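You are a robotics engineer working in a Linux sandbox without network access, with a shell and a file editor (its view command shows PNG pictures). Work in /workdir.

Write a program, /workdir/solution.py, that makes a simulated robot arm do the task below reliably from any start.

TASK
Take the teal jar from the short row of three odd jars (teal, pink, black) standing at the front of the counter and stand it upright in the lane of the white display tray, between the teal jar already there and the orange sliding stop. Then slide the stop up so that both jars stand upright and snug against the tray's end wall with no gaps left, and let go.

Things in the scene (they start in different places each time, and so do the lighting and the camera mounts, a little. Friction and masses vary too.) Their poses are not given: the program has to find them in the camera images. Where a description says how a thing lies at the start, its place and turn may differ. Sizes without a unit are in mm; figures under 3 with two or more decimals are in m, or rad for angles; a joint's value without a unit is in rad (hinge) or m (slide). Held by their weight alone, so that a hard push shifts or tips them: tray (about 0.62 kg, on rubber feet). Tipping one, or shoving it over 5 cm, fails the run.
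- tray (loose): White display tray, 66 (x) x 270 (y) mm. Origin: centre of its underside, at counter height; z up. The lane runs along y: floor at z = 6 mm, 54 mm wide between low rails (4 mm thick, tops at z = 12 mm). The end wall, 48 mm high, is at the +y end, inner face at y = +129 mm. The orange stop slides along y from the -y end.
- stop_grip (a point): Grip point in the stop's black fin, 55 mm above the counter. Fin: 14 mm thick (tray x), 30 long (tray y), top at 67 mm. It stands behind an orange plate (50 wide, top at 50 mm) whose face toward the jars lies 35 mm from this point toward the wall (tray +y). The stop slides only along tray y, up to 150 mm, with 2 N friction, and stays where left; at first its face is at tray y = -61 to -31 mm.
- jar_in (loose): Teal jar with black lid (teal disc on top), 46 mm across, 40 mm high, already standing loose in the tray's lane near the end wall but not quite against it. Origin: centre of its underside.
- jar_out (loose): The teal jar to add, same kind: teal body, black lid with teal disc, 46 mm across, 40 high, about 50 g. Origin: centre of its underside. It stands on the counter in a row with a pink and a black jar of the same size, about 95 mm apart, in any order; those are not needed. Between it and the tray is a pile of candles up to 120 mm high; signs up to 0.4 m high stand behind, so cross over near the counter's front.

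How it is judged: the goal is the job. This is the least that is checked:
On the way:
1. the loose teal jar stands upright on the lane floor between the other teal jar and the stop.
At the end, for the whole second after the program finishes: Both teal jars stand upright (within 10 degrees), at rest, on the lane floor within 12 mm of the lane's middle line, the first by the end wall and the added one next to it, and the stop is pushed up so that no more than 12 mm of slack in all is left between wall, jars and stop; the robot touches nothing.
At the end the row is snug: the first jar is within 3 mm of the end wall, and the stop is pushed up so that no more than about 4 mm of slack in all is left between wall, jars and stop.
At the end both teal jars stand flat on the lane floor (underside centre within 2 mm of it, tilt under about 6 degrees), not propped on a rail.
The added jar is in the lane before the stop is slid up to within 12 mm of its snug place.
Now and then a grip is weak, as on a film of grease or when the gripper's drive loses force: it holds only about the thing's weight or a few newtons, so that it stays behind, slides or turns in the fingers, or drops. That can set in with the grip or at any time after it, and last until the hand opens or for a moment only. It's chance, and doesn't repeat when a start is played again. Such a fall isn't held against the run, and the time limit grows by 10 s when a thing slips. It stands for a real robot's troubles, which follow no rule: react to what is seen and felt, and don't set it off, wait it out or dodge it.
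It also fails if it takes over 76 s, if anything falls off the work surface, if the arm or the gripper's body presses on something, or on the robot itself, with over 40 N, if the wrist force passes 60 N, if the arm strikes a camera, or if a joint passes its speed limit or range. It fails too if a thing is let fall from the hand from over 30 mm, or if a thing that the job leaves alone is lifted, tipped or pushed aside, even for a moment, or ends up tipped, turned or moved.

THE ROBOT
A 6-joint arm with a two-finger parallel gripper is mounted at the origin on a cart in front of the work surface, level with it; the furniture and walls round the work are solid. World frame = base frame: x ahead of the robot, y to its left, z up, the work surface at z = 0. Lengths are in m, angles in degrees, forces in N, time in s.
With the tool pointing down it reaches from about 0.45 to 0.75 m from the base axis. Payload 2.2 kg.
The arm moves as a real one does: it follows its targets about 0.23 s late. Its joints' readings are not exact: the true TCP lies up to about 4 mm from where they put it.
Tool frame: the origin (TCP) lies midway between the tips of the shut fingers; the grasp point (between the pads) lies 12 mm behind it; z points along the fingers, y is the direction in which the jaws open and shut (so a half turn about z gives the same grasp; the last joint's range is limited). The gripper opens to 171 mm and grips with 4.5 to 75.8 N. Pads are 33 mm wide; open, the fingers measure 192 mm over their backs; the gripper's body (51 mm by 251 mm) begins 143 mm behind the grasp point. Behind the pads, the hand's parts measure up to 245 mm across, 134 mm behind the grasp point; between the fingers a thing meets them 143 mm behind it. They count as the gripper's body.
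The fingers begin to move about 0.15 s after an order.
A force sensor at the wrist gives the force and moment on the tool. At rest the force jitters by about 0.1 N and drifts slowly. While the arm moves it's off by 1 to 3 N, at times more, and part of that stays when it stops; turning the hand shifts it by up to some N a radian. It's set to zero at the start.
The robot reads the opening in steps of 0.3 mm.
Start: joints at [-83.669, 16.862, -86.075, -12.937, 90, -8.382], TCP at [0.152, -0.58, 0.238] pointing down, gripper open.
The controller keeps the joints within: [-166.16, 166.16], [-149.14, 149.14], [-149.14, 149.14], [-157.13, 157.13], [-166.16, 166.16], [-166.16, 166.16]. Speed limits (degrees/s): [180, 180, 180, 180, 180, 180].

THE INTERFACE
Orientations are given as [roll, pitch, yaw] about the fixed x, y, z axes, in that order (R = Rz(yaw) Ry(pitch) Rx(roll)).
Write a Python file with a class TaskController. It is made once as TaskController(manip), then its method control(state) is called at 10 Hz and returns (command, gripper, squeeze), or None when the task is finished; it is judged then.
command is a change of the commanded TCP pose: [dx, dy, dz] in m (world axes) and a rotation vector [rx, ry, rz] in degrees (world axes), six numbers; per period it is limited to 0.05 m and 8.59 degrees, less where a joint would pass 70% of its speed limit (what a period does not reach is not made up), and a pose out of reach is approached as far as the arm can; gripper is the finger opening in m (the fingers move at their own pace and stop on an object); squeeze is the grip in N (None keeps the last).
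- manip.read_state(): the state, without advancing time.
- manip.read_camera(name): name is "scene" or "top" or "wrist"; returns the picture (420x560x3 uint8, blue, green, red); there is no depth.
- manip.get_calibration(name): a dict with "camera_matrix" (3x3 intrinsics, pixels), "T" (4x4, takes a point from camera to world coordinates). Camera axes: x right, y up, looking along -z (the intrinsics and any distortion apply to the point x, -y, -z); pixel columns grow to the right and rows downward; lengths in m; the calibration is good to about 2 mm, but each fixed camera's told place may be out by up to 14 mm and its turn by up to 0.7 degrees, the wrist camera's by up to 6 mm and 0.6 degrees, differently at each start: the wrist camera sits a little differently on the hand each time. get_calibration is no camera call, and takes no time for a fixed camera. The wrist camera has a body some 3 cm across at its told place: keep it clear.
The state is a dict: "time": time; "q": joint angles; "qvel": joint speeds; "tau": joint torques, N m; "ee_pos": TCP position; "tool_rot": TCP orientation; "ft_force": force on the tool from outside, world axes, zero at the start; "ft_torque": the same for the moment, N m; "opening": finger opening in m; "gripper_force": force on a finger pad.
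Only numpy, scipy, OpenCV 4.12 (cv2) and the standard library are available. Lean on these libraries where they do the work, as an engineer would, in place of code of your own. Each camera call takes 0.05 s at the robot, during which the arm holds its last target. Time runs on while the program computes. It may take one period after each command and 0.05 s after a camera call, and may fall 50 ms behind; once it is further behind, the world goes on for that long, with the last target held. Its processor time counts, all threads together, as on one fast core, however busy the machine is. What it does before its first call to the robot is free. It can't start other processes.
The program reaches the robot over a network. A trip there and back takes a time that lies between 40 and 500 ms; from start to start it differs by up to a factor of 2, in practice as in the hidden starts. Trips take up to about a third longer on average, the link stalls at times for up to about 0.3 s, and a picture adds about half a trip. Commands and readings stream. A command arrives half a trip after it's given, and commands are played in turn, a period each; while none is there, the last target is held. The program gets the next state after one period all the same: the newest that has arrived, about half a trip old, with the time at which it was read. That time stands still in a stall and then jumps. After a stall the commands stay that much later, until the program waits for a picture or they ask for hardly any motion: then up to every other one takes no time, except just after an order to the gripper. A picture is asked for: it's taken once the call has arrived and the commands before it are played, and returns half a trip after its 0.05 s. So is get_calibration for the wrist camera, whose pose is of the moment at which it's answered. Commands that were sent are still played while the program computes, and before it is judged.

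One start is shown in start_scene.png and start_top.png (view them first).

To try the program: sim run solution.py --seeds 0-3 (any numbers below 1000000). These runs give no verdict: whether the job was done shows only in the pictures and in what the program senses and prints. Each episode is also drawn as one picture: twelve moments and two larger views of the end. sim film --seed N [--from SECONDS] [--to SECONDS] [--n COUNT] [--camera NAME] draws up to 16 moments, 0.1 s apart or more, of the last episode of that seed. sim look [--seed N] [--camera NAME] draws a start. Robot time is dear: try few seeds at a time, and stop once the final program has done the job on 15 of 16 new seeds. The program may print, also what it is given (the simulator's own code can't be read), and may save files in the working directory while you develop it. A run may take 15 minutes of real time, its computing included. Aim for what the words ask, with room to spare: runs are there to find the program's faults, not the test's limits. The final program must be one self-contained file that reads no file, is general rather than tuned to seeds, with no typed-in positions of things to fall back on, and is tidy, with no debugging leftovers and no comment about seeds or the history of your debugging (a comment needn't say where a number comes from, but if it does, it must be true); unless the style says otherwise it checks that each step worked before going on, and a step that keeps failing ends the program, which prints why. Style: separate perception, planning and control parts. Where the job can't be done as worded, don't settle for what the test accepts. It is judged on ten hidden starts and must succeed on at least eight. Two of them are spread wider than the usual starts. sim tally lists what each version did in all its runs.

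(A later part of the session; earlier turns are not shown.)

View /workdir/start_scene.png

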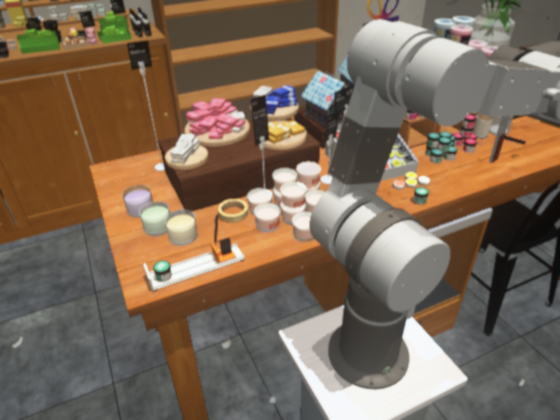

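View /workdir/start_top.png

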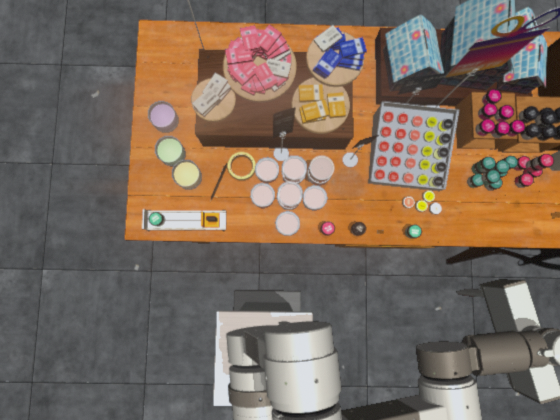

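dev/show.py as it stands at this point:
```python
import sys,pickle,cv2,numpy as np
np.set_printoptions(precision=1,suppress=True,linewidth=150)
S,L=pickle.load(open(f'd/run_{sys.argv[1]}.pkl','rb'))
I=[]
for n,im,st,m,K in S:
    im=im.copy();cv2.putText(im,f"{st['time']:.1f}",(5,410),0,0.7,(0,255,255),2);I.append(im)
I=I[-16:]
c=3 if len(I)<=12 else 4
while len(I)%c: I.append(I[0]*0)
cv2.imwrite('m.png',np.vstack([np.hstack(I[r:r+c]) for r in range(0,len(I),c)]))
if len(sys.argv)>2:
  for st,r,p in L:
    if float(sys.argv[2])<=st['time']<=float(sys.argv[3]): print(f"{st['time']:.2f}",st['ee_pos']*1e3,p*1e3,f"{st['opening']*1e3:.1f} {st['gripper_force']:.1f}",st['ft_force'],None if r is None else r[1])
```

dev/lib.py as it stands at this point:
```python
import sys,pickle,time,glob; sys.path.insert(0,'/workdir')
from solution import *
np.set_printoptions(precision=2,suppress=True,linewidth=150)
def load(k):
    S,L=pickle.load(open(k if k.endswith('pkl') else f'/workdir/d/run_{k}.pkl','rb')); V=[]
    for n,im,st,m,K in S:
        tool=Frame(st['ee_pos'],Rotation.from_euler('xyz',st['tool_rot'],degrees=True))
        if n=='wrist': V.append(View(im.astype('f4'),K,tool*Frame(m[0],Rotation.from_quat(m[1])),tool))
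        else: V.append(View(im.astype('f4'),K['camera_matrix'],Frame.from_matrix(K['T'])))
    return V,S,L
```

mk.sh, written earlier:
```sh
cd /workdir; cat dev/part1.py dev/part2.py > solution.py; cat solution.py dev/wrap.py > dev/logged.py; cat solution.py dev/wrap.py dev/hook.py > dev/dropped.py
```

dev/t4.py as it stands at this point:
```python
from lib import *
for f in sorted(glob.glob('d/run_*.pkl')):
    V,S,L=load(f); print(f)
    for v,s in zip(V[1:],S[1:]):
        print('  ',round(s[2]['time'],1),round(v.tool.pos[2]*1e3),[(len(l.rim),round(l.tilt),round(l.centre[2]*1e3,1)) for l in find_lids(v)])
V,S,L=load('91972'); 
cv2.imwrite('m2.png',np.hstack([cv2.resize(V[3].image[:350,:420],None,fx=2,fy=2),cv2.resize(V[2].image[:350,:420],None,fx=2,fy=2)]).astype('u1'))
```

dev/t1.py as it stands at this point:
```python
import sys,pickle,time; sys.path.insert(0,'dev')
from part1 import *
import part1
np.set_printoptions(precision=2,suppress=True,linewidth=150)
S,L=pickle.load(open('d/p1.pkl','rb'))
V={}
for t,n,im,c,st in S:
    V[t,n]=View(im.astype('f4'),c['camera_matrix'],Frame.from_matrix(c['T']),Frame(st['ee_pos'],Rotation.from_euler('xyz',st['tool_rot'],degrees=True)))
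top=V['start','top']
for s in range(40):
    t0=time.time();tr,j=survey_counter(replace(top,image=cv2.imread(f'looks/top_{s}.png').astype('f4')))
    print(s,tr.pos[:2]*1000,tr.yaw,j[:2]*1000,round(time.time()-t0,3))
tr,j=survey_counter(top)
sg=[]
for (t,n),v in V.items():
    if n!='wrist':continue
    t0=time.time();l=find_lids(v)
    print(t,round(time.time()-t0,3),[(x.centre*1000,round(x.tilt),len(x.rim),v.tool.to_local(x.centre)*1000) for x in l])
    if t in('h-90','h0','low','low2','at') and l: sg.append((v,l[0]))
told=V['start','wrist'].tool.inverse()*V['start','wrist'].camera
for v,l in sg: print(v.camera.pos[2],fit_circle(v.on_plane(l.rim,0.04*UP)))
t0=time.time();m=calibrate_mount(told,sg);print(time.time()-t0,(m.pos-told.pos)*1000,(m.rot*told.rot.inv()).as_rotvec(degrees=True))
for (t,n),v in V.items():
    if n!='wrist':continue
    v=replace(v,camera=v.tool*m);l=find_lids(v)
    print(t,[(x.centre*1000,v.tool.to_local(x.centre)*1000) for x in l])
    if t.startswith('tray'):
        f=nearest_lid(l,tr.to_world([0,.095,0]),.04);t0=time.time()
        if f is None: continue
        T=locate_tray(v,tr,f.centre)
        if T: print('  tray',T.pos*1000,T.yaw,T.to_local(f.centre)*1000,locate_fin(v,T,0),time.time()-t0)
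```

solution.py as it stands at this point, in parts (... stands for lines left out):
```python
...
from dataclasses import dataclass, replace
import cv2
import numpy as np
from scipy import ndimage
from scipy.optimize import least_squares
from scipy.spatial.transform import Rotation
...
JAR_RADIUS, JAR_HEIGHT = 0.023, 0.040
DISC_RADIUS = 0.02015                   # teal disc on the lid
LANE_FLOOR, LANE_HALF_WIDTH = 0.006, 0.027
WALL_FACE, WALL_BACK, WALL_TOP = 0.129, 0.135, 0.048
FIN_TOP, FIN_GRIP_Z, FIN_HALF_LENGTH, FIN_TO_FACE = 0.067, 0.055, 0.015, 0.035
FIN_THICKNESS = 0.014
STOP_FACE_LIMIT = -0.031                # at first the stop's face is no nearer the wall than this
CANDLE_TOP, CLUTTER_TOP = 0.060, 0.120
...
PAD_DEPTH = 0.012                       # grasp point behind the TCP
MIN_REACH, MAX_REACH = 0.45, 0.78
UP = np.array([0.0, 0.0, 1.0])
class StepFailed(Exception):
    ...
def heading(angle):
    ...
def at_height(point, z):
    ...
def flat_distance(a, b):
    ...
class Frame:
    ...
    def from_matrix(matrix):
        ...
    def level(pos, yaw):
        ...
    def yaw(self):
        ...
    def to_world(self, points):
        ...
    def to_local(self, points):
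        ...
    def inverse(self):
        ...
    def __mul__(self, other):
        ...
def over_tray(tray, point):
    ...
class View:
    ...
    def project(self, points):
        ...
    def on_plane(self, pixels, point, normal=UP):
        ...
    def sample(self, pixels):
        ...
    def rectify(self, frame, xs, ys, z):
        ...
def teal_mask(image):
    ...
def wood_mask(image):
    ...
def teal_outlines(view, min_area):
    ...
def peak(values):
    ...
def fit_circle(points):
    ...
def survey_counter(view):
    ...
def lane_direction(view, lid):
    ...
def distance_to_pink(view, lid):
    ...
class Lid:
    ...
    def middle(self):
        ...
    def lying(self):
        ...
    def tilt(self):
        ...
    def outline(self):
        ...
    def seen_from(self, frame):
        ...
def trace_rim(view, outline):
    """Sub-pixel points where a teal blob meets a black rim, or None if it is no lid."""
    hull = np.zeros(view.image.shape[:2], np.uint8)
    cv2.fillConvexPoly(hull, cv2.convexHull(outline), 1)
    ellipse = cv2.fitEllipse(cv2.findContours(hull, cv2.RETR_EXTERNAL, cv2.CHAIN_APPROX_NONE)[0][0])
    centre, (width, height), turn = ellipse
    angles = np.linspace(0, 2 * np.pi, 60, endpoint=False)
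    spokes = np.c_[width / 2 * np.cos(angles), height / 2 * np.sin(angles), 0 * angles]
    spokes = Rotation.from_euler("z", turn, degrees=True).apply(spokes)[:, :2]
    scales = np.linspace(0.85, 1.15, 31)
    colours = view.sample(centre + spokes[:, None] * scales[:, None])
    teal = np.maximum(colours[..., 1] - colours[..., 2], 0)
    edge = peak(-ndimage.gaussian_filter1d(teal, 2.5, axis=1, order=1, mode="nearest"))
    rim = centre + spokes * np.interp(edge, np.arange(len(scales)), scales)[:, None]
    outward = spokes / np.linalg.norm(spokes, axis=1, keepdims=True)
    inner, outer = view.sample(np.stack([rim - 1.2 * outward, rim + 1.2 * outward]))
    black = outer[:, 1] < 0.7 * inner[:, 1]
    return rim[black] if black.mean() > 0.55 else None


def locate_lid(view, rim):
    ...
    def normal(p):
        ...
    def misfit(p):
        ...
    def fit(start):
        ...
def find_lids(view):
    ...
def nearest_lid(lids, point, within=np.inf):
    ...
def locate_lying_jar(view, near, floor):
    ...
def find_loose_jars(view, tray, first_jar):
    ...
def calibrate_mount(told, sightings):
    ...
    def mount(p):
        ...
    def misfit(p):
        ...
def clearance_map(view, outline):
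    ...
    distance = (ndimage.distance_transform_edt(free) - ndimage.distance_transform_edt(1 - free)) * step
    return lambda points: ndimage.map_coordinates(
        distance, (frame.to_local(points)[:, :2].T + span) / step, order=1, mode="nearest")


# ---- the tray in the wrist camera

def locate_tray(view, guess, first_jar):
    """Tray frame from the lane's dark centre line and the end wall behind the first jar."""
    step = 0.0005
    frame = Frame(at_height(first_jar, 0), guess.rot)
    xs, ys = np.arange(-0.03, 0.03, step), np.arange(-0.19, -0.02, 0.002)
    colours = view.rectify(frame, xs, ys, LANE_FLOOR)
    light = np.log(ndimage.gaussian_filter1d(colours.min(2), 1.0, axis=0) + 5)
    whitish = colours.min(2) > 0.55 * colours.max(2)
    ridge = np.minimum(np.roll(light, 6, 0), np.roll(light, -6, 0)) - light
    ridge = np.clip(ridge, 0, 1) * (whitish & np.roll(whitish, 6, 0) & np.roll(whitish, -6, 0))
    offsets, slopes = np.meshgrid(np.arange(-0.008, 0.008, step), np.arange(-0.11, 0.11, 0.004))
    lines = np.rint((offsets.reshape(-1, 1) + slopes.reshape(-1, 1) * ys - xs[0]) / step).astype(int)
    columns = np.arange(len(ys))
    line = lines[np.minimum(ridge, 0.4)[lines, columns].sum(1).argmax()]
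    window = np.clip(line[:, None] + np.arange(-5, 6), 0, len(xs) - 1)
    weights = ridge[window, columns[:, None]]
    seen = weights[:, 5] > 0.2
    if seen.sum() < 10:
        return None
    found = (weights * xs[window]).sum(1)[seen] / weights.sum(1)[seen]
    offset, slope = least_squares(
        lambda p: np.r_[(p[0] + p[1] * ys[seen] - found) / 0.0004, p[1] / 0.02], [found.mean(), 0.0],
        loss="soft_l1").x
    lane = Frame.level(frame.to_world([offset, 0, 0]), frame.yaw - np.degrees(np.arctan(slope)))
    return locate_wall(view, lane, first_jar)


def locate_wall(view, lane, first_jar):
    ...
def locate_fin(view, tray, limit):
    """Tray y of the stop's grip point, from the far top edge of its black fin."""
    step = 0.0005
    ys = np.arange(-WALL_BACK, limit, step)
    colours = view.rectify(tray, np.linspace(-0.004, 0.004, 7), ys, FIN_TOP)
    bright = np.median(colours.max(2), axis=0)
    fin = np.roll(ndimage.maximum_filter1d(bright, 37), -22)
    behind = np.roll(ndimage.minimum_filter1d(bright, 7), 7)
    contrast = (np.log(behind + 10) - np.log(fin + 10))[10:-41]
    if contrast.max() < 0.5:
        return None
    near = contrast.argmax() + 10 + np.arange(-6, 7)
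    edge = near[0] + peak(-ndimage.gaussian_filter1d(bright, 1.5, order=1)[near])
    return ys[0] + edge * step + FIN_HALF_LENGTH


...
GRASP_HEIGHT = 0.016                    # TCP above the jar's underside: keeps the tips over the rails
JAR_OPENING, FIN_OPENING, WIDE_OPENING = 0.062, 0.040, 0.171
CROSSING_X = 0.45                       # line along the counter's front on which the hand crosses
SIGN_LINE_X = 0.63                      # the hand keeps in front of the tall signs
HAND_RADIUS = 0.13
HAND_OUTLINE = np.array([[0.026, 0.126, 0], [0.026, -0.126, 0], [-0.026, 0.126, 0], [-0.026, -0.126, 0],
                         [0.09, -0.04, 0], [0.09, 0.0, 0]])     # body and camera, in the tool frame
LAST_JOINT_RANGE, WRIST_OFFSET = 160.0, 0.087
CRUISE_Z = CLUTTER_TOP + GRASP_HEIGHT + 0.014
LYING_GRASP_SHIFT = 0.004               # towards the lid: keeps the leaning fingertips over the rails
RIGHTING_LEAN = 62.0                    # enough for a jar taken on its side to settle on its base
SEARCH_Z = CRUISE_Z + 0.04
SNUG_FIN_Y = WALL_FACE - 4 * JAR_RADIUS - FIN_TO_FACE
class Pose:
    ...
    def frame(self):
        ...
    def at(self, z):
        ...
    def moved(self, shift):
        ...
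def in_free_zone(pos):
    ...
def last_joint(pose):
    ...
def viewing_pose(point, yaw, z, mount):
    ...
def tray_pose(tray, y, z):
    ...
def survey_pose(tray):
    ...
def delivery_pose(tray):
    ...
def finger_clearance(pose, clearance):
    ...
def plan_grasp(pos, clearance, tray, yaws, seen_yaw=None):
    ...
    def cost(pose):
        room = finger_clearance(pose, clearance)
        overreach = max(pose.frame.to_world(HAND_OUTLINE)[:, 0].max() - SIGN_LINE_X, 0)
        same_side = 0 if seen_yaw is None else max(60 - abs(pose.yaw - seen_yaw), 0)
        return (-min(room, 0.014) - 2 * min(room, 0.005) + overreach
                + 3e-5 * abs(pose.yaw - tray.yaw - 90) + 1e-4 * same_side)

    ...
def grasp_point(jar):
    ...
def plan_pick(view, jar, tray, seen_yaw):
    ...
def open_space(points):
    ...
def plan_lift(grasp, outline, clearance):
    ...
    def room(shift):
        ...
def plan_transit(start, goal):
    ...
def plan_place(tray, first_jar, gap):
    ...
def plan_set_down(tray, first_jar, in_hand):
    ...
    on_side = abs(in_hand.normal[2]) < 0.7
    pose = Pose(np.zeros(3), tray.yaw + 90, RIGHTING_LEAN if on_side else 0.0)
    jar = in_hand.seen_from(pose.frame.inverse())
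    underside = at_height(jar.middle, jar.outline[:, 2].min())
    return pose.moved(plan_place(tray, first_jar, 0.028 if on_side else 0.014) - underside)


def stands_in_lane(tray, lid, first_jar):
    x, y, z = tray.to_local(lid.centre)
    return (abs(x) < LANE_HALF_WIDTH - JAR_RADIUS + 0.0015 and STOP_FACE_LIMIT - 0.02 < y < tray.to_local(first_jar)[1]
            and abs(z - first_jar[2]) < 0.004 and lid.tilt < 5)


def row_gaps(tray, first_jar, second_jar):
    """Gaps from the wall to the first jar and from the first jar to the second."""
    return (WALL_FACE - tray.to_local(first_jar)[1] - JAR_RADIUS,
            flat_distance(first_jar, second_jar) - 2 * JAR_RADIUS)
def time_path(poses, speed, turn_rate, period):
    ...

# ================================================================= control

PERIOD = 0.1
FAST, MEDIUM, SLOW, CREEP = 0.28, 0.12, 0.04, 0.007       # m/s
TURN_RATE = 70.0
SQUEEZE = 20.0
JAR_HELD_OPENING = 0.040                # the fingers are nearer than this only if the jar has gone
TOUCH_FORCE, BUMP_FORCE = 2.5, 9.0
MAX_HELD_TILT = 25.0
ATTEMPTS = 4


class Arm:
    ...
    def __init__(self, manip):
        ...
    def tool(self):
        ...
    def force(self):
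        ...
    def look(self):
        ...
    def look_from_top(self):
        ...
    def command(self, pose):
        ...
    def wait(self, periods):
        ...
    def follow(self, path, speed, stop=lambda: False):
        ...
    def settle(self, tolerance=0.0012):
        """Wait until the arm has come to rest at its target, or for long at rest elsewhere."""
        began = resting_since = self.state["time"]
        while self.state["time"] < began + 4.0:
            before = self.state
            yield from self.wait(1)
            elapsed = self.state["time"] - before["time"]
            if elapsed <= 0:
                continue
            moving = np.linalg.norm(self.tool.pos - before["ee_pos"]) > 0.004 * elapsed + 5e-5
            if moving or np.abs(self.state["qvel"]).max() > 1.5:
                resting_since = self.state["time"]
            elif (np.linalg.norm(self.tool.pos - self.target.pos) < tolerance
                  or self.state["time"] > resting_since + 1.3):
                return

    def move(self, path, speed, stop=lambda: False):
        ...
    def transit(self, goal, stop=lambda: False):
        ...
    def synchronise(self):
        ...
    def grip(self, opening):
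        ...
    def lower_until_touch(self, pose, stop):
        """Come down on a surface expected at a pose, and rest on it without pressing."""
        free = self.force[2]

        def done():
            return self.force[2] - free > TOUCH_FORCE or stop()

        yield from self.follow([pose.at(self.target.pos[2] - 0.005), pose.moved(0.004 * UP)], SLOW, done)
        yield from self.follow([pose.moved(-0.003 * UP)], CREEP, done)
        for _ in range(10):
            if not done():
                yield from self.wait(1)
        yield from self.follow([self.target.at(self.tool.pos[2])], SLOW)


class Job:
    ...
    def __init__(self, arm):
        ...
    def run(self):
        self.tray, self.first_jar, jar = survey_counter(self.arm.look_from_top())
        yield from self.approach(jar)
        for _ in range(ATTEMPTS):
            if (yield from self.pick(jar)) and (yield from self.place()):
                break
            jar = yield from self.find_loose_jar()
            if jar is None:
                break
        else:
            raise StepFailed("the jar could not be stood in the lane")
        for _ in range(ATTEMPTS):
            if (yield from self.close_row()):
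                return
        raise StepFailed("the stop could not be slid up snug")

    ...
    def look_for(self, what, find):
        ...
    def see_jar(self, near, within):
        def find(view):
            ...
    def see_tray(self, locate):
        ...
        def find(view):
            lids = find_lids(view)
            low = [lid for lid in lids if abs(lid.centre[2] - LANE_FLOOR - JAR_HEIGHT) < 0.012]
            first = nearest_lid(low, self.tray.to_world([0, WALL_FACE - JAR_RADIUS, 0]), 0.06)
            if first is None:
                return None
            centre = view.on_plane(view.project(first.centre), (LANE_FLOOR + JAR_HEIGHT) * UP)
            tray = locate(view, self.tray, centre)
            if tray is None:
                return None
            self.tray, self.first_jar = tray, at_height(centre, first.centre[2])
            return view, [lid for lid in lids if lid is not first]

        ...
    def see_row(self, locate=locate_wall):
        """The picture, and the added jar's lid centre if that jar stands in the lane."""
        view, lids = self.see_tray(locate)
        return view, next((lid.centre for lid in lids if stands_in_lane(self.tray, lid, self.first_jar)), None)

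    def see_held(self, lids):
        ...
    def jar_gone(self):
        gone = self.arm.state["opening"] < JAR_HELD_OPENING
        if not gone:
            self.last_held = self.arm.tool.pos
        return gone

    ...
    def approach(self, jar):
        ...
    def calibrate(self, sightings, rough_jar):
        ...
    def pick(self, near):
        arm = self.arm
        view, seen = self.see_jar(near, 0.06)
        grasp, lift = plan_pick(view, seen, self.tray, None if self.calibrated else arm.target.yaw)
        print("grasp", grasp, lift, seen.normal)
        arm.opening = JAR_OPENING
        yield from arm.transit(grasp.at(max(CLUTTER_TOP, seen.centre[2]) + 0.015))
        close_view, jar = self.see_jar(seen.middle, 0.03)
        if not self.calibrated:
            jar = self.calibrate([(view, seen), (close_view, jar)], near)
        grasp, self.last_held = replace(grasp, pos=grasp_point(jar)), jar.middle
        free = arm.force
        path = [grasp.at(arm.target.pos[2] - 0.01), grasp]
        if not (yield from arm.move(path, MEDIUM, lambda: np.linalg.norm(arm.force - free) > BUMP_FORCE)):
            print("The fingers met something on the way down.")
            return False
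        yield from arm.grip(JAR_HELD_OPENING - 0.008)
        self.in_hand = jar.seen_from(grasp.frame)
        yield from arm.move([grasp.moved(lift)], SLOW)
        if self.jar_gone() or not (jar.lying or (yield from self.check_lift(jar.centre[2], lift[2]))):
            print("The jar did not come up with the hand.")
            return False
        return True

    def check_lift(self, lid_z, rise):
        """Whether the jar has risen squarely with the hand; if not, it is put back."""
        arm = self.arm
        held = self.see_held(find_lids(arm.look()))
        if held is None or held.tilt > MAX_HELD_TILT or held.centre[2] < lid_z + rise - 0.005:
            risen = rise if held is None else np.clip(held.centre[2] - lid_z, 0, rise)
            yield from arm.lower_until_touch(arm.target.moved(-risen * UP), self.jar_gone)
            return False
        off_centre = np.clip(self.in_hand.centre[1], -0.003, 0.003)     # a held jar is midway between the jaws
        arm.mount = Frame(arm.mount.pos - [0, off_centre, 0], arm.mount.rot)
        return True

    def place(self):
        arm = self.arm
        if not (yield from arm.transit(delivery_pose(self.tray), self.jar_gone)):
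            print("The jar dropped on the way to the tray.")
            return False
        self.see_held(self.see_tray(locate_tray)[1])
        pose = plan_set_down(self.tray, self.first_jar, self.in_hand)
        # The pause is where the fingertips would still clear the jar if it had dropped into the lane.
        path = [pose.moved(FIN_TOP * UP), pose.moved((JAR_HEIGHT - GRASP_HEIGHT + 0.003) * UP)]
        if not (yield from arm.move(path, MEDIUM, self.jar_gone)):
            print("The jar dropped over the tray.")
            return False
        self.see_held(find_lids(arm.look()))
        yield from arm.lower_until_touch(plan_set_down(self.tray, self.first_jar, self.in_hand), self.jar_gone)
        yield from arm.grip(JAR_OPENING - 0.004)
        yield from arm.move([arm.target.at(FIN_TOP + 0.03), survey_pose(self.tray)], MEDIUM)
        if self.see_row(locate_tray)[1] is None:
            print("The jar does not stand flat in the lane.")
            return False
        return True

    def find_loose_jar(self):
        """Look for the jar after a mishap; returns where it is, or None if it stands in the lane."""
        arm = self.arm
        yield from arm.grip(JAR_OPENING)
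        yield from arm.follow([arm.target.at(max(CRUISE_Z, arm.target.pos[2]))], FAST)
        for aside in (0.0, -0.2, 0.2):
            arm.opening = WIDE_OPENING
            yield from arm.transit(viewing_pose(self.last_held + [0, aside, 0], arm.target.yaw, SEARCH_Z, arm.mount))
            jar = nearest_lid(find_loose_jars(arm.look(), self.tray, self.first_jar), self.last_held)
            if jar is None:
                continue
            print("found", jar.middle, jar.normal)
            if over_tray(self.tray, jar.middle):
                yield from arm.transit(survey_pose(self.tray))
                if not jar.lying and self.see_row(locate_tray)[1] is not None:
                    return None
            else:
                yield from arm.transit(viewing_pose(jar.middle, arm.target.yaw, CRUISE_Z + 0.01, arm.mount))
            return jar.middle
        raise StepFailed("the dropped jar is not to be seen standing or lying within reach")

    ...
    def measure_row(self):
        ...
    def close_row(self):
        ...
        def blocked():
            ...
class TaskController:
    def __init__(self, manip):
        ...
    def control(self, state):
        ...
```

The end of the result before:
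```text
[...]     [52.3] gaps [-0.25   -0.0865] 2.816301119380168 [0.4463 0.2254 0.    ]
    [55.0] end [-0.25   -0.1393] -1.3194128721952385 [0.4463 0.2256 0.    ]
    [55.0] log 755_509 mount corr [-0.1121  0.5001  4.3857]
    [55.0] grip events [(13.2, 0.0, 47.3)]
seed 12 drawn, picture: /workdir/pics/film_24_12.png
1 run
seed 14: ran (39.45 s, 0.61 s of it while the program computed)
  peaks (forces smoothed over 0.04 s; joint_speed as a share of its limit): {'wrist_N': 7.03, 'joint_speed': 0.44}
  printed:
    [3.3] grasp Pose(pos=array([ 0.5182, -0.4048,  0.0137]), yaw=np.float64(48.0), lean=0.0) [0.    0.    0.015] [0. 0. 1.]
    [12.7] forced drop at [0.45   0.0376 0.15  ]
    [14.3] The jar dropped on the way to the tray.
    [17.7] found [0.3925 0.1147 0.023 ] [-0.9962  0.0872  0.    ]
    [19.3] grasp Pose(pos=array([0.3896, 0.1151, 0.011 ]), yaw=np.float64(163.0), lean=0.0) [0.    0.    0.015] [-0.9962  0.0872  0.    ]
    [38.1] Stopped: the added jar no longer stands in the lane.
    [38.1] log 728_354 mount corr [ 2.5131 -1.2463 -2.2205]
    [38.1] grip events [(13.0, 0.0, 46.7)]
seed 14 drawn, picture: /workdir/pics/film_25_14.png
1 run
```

```bash
cd /workdir; python3 dev/show.py 728_354; sim film --seed 14 --from 23 --to 38 --n 16 --camera scene;  python3 dev/t4.py | grep -A14 728_354
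```

View /workdir/m.png

View /workdir/pics/part_5_14.png

```text
picture: /workdir/pics/part_5_14.png
d/run_728_354.pkl
   3.3 161 [(60, 0, np.float64(37.7))]
   6.6 135 [(60, 0, np.float64(37.6))]
   10.0 30 [(49, 0, np.float64(55.1))]
   17.7 190 []
   19.3 160 []
   22.2 135 [(60, 0, np.float64(46.4))]
   29.1 105 [(54, 0, np.float64(47.2))]
   32.3 60 []
   38.0 150 [(60, 0, np.float64(42.6)), (60, 0, np.float64(46.5))]
   38.1 150 [(60, 0, np.float64(42.5)), (60, 0, np.float64(46.8))]
d/run_755_280.pkl
   3.5 161 [(60, 0, np.float64(46.3))]
   7.4 135 [(60, 0, np.float64(43.4))]
   11.1 30 [(60, 0, np.float64(53.1))]
```

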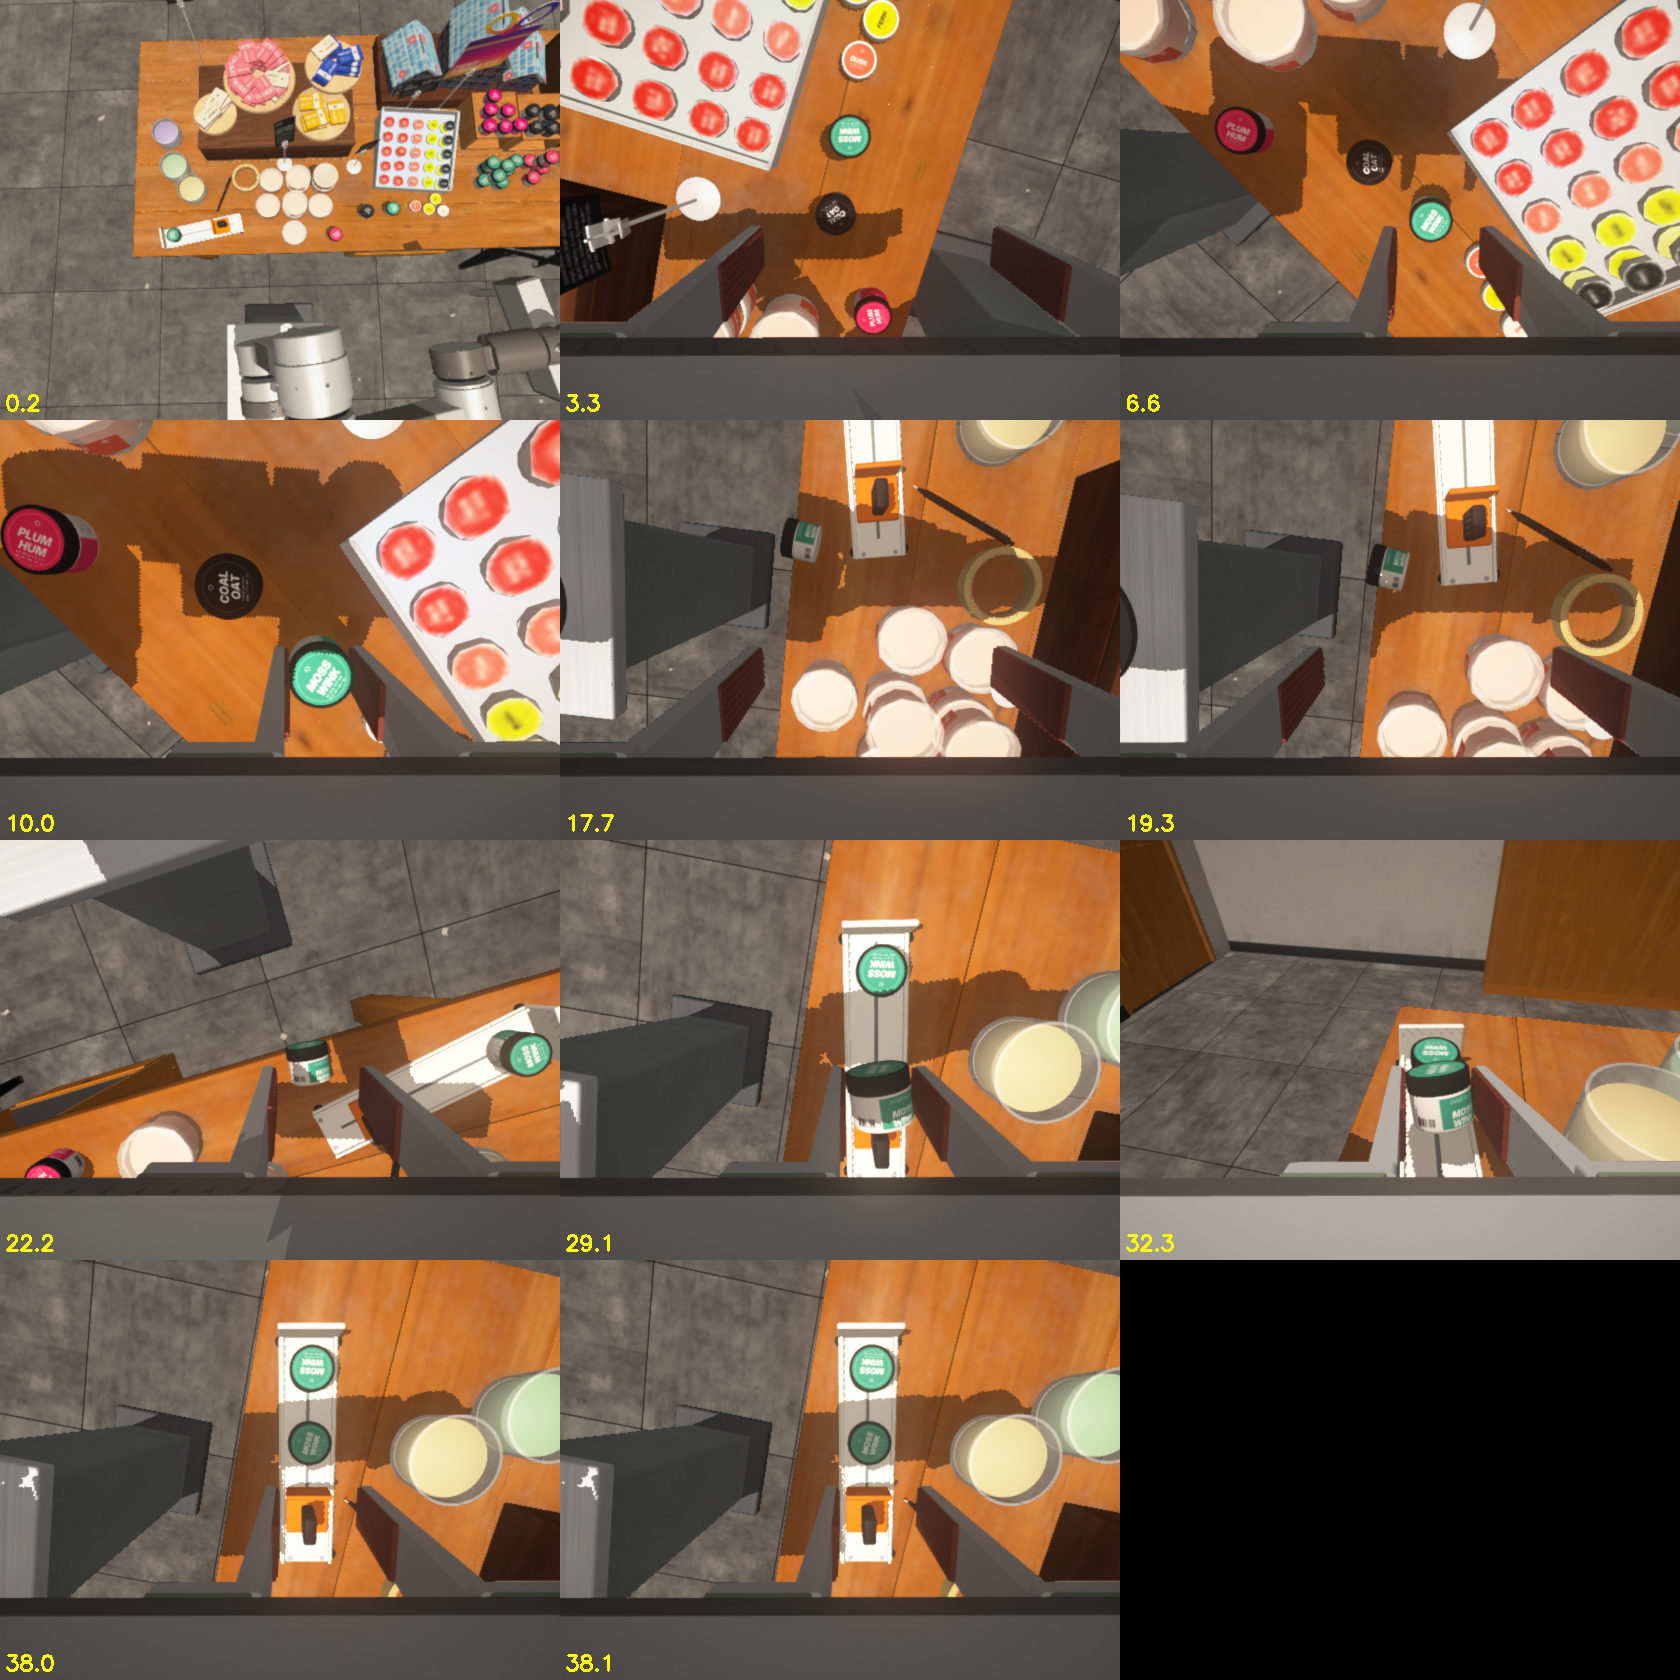

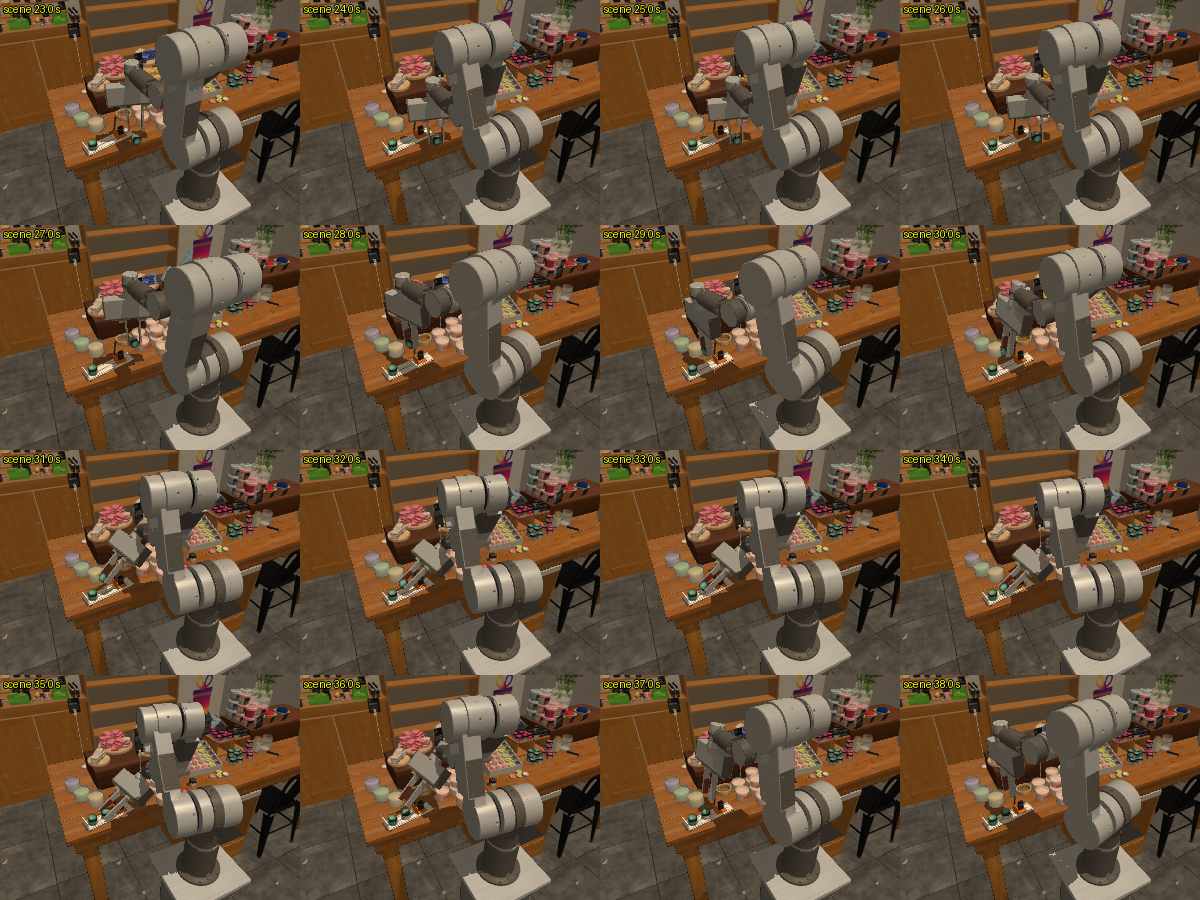

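```bash
cd /workdir; cat > dev/t6.py <<'E'
from lib import *
import solution,re
src=open('solution.py').read()
runs=[load(f) for f in sorted(glob.glob('d/run_*.pkl'))]
for name,expr in [('base','np.maximum(colours[..., 1] - colours[..., 2], 0)'),
  ('g2.2','np.maximum(colours[..., 1]**2.2 - colours[..., 2]**2.2, 0)'),
  ('g1.5','np.maximum(colours[..., 1]**1.5 - colours[..., 2]**1.5, 0)'),
  ('g3','np.maximum(colours[..., 1]**3 - colours[..., 2]**3, 0)'),
  ('BR2.2','np.maximum(colours[..., 0]**2.2 - colours[..., 2]**2.2, 0)'),
  ]:
    import types; M=types.ModuleType('m'); sys.modules['m']=M
    exec(src.replace('np.maximum(colours[..., 1] - colours[..., 2], 0)',expr),M.__dict__)
    D=[];H=[];N=0;Z=[];n=[]
    for V,S,L in runs:
        h=[]
        for v in V[3:]:
            l=M.find_lids(v); N+=len(l); n+=[len(x.rim) for x in l]
            t=[x for x in l if abs(x.centre[2]-.046)<.012 and x.centre[1]>0.1 and np.linalg.norm(v.tool.to_local(x.centre))>.03]
            Z+=[x.centre[2]*1e3 for x in t]
            if len(t)==2: t.sort(key=lambda x:x.centre[1]); D.append((t[0].centre[2]-t[1].centre[2])*1e3)
            h+=[v.tool.to_local(x.centre)[2]*1e3 for x in l if np.linalg.norm(v.tool.to_local(x.centre)-[0,0,-.024])<.01]
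        if len(h)>1: H.append(np.ptp(h))
    print(name,N,min(n),'diff',np.mean(D).round(2),np.std(D).round(2),np.abs(D).max().round(2),'held',np.max(H).round(2),'z',np.mean(Z).round(2),np.std(Z).round(2))
E
python3 dev/t6.py
```

```text
base 127 27 diff -0.85 1.05 4.33 held 0.35 z 46.03 1.27
g2.2 126 32 diff -1.0 0.96 3.85 held 0.61 z 40.65 2.26
g1.5 126 33 diff -0.92 0.95 3.54 held 0.5 z 43.36 1.53
g3 126 31 diff -0.96 0.82 2.38 held 0.66 z 38.91 2.31
BR2.2 127 26 diff -0.77 0.66 2.58 held 0.58 z 40.19 2.27
```

```bash
cd /workdir; python3 - <<'E'
s=open('dev/part2.py').read()
def rep(a,b):
    global s
    assert a in s,a
    s=s.replace(a,b)
rep('''def stands_in_lane(tray, lid, first_jar):
    x, y, z = tray.to_local(lid.centre)
    return (abs(x) < LANE_HALF_WIDTH - JAR_RADIUS + 0.0015 and STOP_FACE_LIMIT - 0.02 < y < tray.to_local(first_jar)[1]
            and abs(z - first_jar[2]) < 0.004 and lid.tilt < 5)
''','''def stands_in_lane(tray, lid):
    x, y, z = tray.to_local(lid.centre)
    return (abs(x) < LANE_HALF_WIDTH - JAR_RADIUS + 0.003 and STOP_FACE_LIMIT - 0.02 < y < WALL_FACE
            and abs(z - LANE_FLOOR - JAR_HEIGHT) < 0.009 and lid.tilt < 6)
''')
rep('''        return view, next((lid.centre for lid in lids if stands_in_lane(self.tray, lid, self.first_jar)), None)
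''','''        return view, next((lid_in_lane(view, lid) for lid in lids if stands_in_lane(self.tray, lid)), None)
''')
rep("centre = view.on_plane(view.project(first.centre), (LANE_FLOOR + JAR_HEIGHT) * UP)","centre = lid_in_lane(view, first)")
rep("tray, at_height(centre, first.centre[2])","tray, centre")
rep('''        same_side = 0 if''','''        hidden = max(-clearance(pose.frame.to_world([[0.035, -0.01, 0]]))[0], 0)    # in the camera's way
        same_side = 0 if''')
rep("2 * min(room, 0.005) + overreach\n","2 * min(room, 0.005) + 2 * overreach + 0.5 * hidden\n")
rep("resting_since + 1.3","resting_since + 1.5")
rep("JAR_HELD_OPENING = 0.040                # the fingers are nearer than this only if the jar has gone","JAR_GRIP_OPENING = 0.032                # the fingers get this near each other only if the jar has gone")
rep('''["opening"] < JAR_HELD_OPENING''','''["opening"] < JAR_GRIP_OPENING + 0.004''')
rep("JAR_HELD_OPENING - 0.008","JAR_GRIP_OPENING")
rep('''and rest on it without pressing."""''','''and rest on it without pressing.

        Returns how far above that pose the arm stopped.
        """''')
rep("pose.moved(-0.003 * UP)], CREEP","pose.moved(-0.004 * UP)], CREEP")
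rep('''        yield from self.follow([self.target.at(self.tool.pos[2])], SLOW)
''','''        yield from self.follow([self.target.at(self.tool.pos[2])], SLOW)
        return self.target.pos[2] - pose.pos[2]
''')
rep('''        if held is None or held.tilt > MAX_HELD_TILT or held.centre[2] < lid_z + rise - 0.005:
''','''        weak = arm.state["gripper_force"] < SQUEEZE / 2
        if weak or held is None or held.tilt > MAX_HELD_TILT or held.centre[2] < lid_z + rise - 0.004:
''')
rep('''Whether the jar has risen squarely with the hand;''','''Whether the jar has risen squarely in a firm grip;''')
rep('''        self.see_held(self.see_tray(locate_tray)[1])
''','''        try:
            _, lids = self.see_tray(locate_tray)
        except StepFailed:
            yield from arm.move([survey_pose(self.tray)], MEDIUM)
            _, lids = self.see_tray(locate_tray)
        self.see_held(lids)
''')
rep('''        self.see_held(find_lids(arm.look()))
        yield from arm.lower_until_touch(plan_set_down(self.tray, self.first_jar, self.in_hand), self.jar_gone)
''','''        if not pose.lean:
            self.see_held(find_lids(arm.look()))
            pose = plan_set_down(self.tray, self.first_jar, self.in_hand)
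        early = yield from arm.lower_until_touch(pose, self.jar_gone)
        print("early", early)
''')
rep('''        if self.see_row(locate_tray)[1] is None:
            print("The jar does not stand flat''','''        if self.see_row(locate_tray)[1] is None or early > 0.004:       # an early touch means a rail
            print("The jar may not stand flat''')
a=s.index('            if jar is None:\n                continue\n            print("found"'); b=s.index('        raise StepFailed("the dropped jar')
s=s[:a]+'''            if jar is not None:
                print("found", jar.middle, jar.normal)
                yield from arm.transit(viewing_pose(jar.middle, arm.target.yaw, CRUISE_Z + 0.01, arm.mount))
                return jar.middle
'''+s[b:]
rep("returns where it is, or None if it stands in the lane.","returns where it is, with the camera over it.")
rep('''            if jar is None:
                break
        else:''','''        else:''')
open('dev/part2.py','w').write(s)
s=open('dev/part1.py').read()
rep('''def locate_tray(''','''def lid_in_lane(view, lid):
    """The centre of a lid that is known to be at the height of a jar standing in the lane."""
    return view.on_plane(view.project(lid.centre), (LANE_FLOOR + JAR_HEIGHT) * UP)


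def locate_tray(''')
open('dev/part1.py','w').write(s)
E
sh dev/mk.sh; cat > dev/t7.py <<'E'
from lib import *
import types
src=open('solution.py').read().replace("    if contrast.max() < 0.5:","    k=contrast.argmax(); print('   fin c',contrast.max().round(2),'2nd',np.max(contrast[abs(np.arange(len(contrast))-k)>30]).round(2),fin[k+10].round(),behind[k+10].round())\n    if contrast.max() < 0.5:")
M=types.ModuleType('m'); sys.modules['m']=M; exec(src,M.__dict__)
for f in sorted(glob.glob('d/run_*.pkl')):
    V,S,L=load(f); tray,fj,j=survey_counter(V[0])
    for v,s in zip(V[3:],S[3:]):
        l=[x for x in find_lids(v) if abs(x.centre[2]-.046)<.012 and x.centre[1]>.1]
        if len(l)==2 and v.tool.pos[2]>.11:
            l.sort(key=lambda x:x.centre[1]); T=locate_tray(v,tray,l[1].centre)
            if T is not None: tray=T
            M.locate_fin(v,tray,tray.to_local(l[0].centre)[1]-.023)
E
python3 dev/t7.py; for s in $(seq 40 139); do p=$(sim look --seed $s --camera top | awk '{print $2}'); mv $p looks/top_$s.png; done; cat > dev/t8.py <<'E'
from lib import *
V,S,L=load('91972'); R=[];I=[]
for s in range(140):
    v=replace(V[0],image=cv2.imread(f'looks/top_{s}.png').astype('f4'))
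    try: tr,f,j=survey_counter(v)
    except StepFailed as e: print(s,e); continue
    R.append([s,*tr.pos[:2]*1e3,tr.yaw,*j[:2]*1e3,distance_to_pink(v,j)*1e3,v.image[150:250,130:450].mean()])
R=np.array(R); print(R.min(0),R.max(0),sep='\n')
for c in range(1,8): o=np.argsort(R[:,c]); print(c,R[o[:3],0],R[o[-3:],0])
E
python3 dev/t8.py
```

```text
   fin c 0.91 2nd -0.02 95.0 252.0
   fin c 0.9 2nd -0.02 96.0 251.0
   fin c 0.86 2nd 0.0 100.0 250.0
   fin c 0.92 2nd -0.01 95.0 254.0
   fin c 0.91 2nd -0.01 96.0 254.0
   fin c 1.44 2nd -0.01 52.0 254.0
   fin c 1.43 2nd -0.01 53.0 254.0
   fin c 1.92 2nd 0.0 29.0 254.0
   fin c 1.54 2nd 0.18 43.0 236.0
   fin c 1.53 2nd 0.18 43.0 236.0
   fin c 1.89 2nd 0.01 29.0 249.0
   fin c 1.97 2nd 0.31 25.0 244.0
   fin c 1.94 2nd 0.3 26.0 243.0
   fin c 1.59 2nd -0.0 29.0 183.0
   fin c 1.12 2nd 0.32 76.0 253.0
   fin c 1.12 2nd 0.31 76.0 252.0
   fin c 1.08 2nd 0.0 80.0 253.0
   fin c 1.35 2nd 0.07 15.0 88.0
   fin c 1.36 2nd 0.08 15.0 89.0
   fin c 1.72 2nd 0.3 36.0 250.0
   fin c 1.52 2nd 0.33 42.0 227.0
   fin c 1.5 2nd 0.33 42.0 226.0
   fin c 1.8 2nd 0.01 33.0 252.0
41 the top camera does not show two teal jars within reach
71 the top camera does not show two teal jars within reach
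[   0.    428.01  120.16  -13.    409.78 -460.     51.01  123.76]
[ 139.    522.77  359.22   13.    601.53 -138.1   227.11  159.67]
1 [98.  4. 93.] [ 76. 125.  27.]
2 [64. 83. 93.] [34. 68. 28.]
3 [  0.  40. 100.] [ 50.  97. 126.]
4 [ 68. 139. 129.] [66.  7. 89.]
5 [ 45.  40. 130.] [8. 6. 4.]
6 [103.  25.  30.] [64.  8. 15.]
7 [ 23. 110.  20.] [120. 116.  15.]
```

```bash
cd /workdir; cat > dev/t9.py <<'E'
from lib import *
o=[]
for s in (41,71,64,45):
    im=cv2.imread(f'looks/top_{s}.png'); m=teal_mask(im.astype('f4'))
    a=im[150:260,130:450].copy(); b=a.copy(); b[m[150:260,130:450]>0]=(255,0,255)
    o.append(cv2.resize(np.hstack([a,b]),None,fx=2.7,fy=2.7,interpolation=cv2.INTER_NEAREST))
    print(s,[(cv2.boundingRect(c),cv2.contourArea(cv2.convexHull(c))) for c in cv2.findContours(m,0,1)[0] if c[0,0,1]>170 and c[0,0,0]<450])
cv2.imwrite('m.png',np.vstack(o))
E
python3 dev/t9.py
```

View /workdir/m.png

```text
41 [((196, 223, 12, 13), 101.5), ((390, 218, 1, 1), 0.0)]
71 [((157, 220, 12, 11), 90.5)]
64 [((206, 224, 13, 13), 111.0), ((398, 220, 13, 12), 108.5)]
45 [((408, 232, 14, 12), 112.0), ((163, 227, 13, 12), 109.0)]
```

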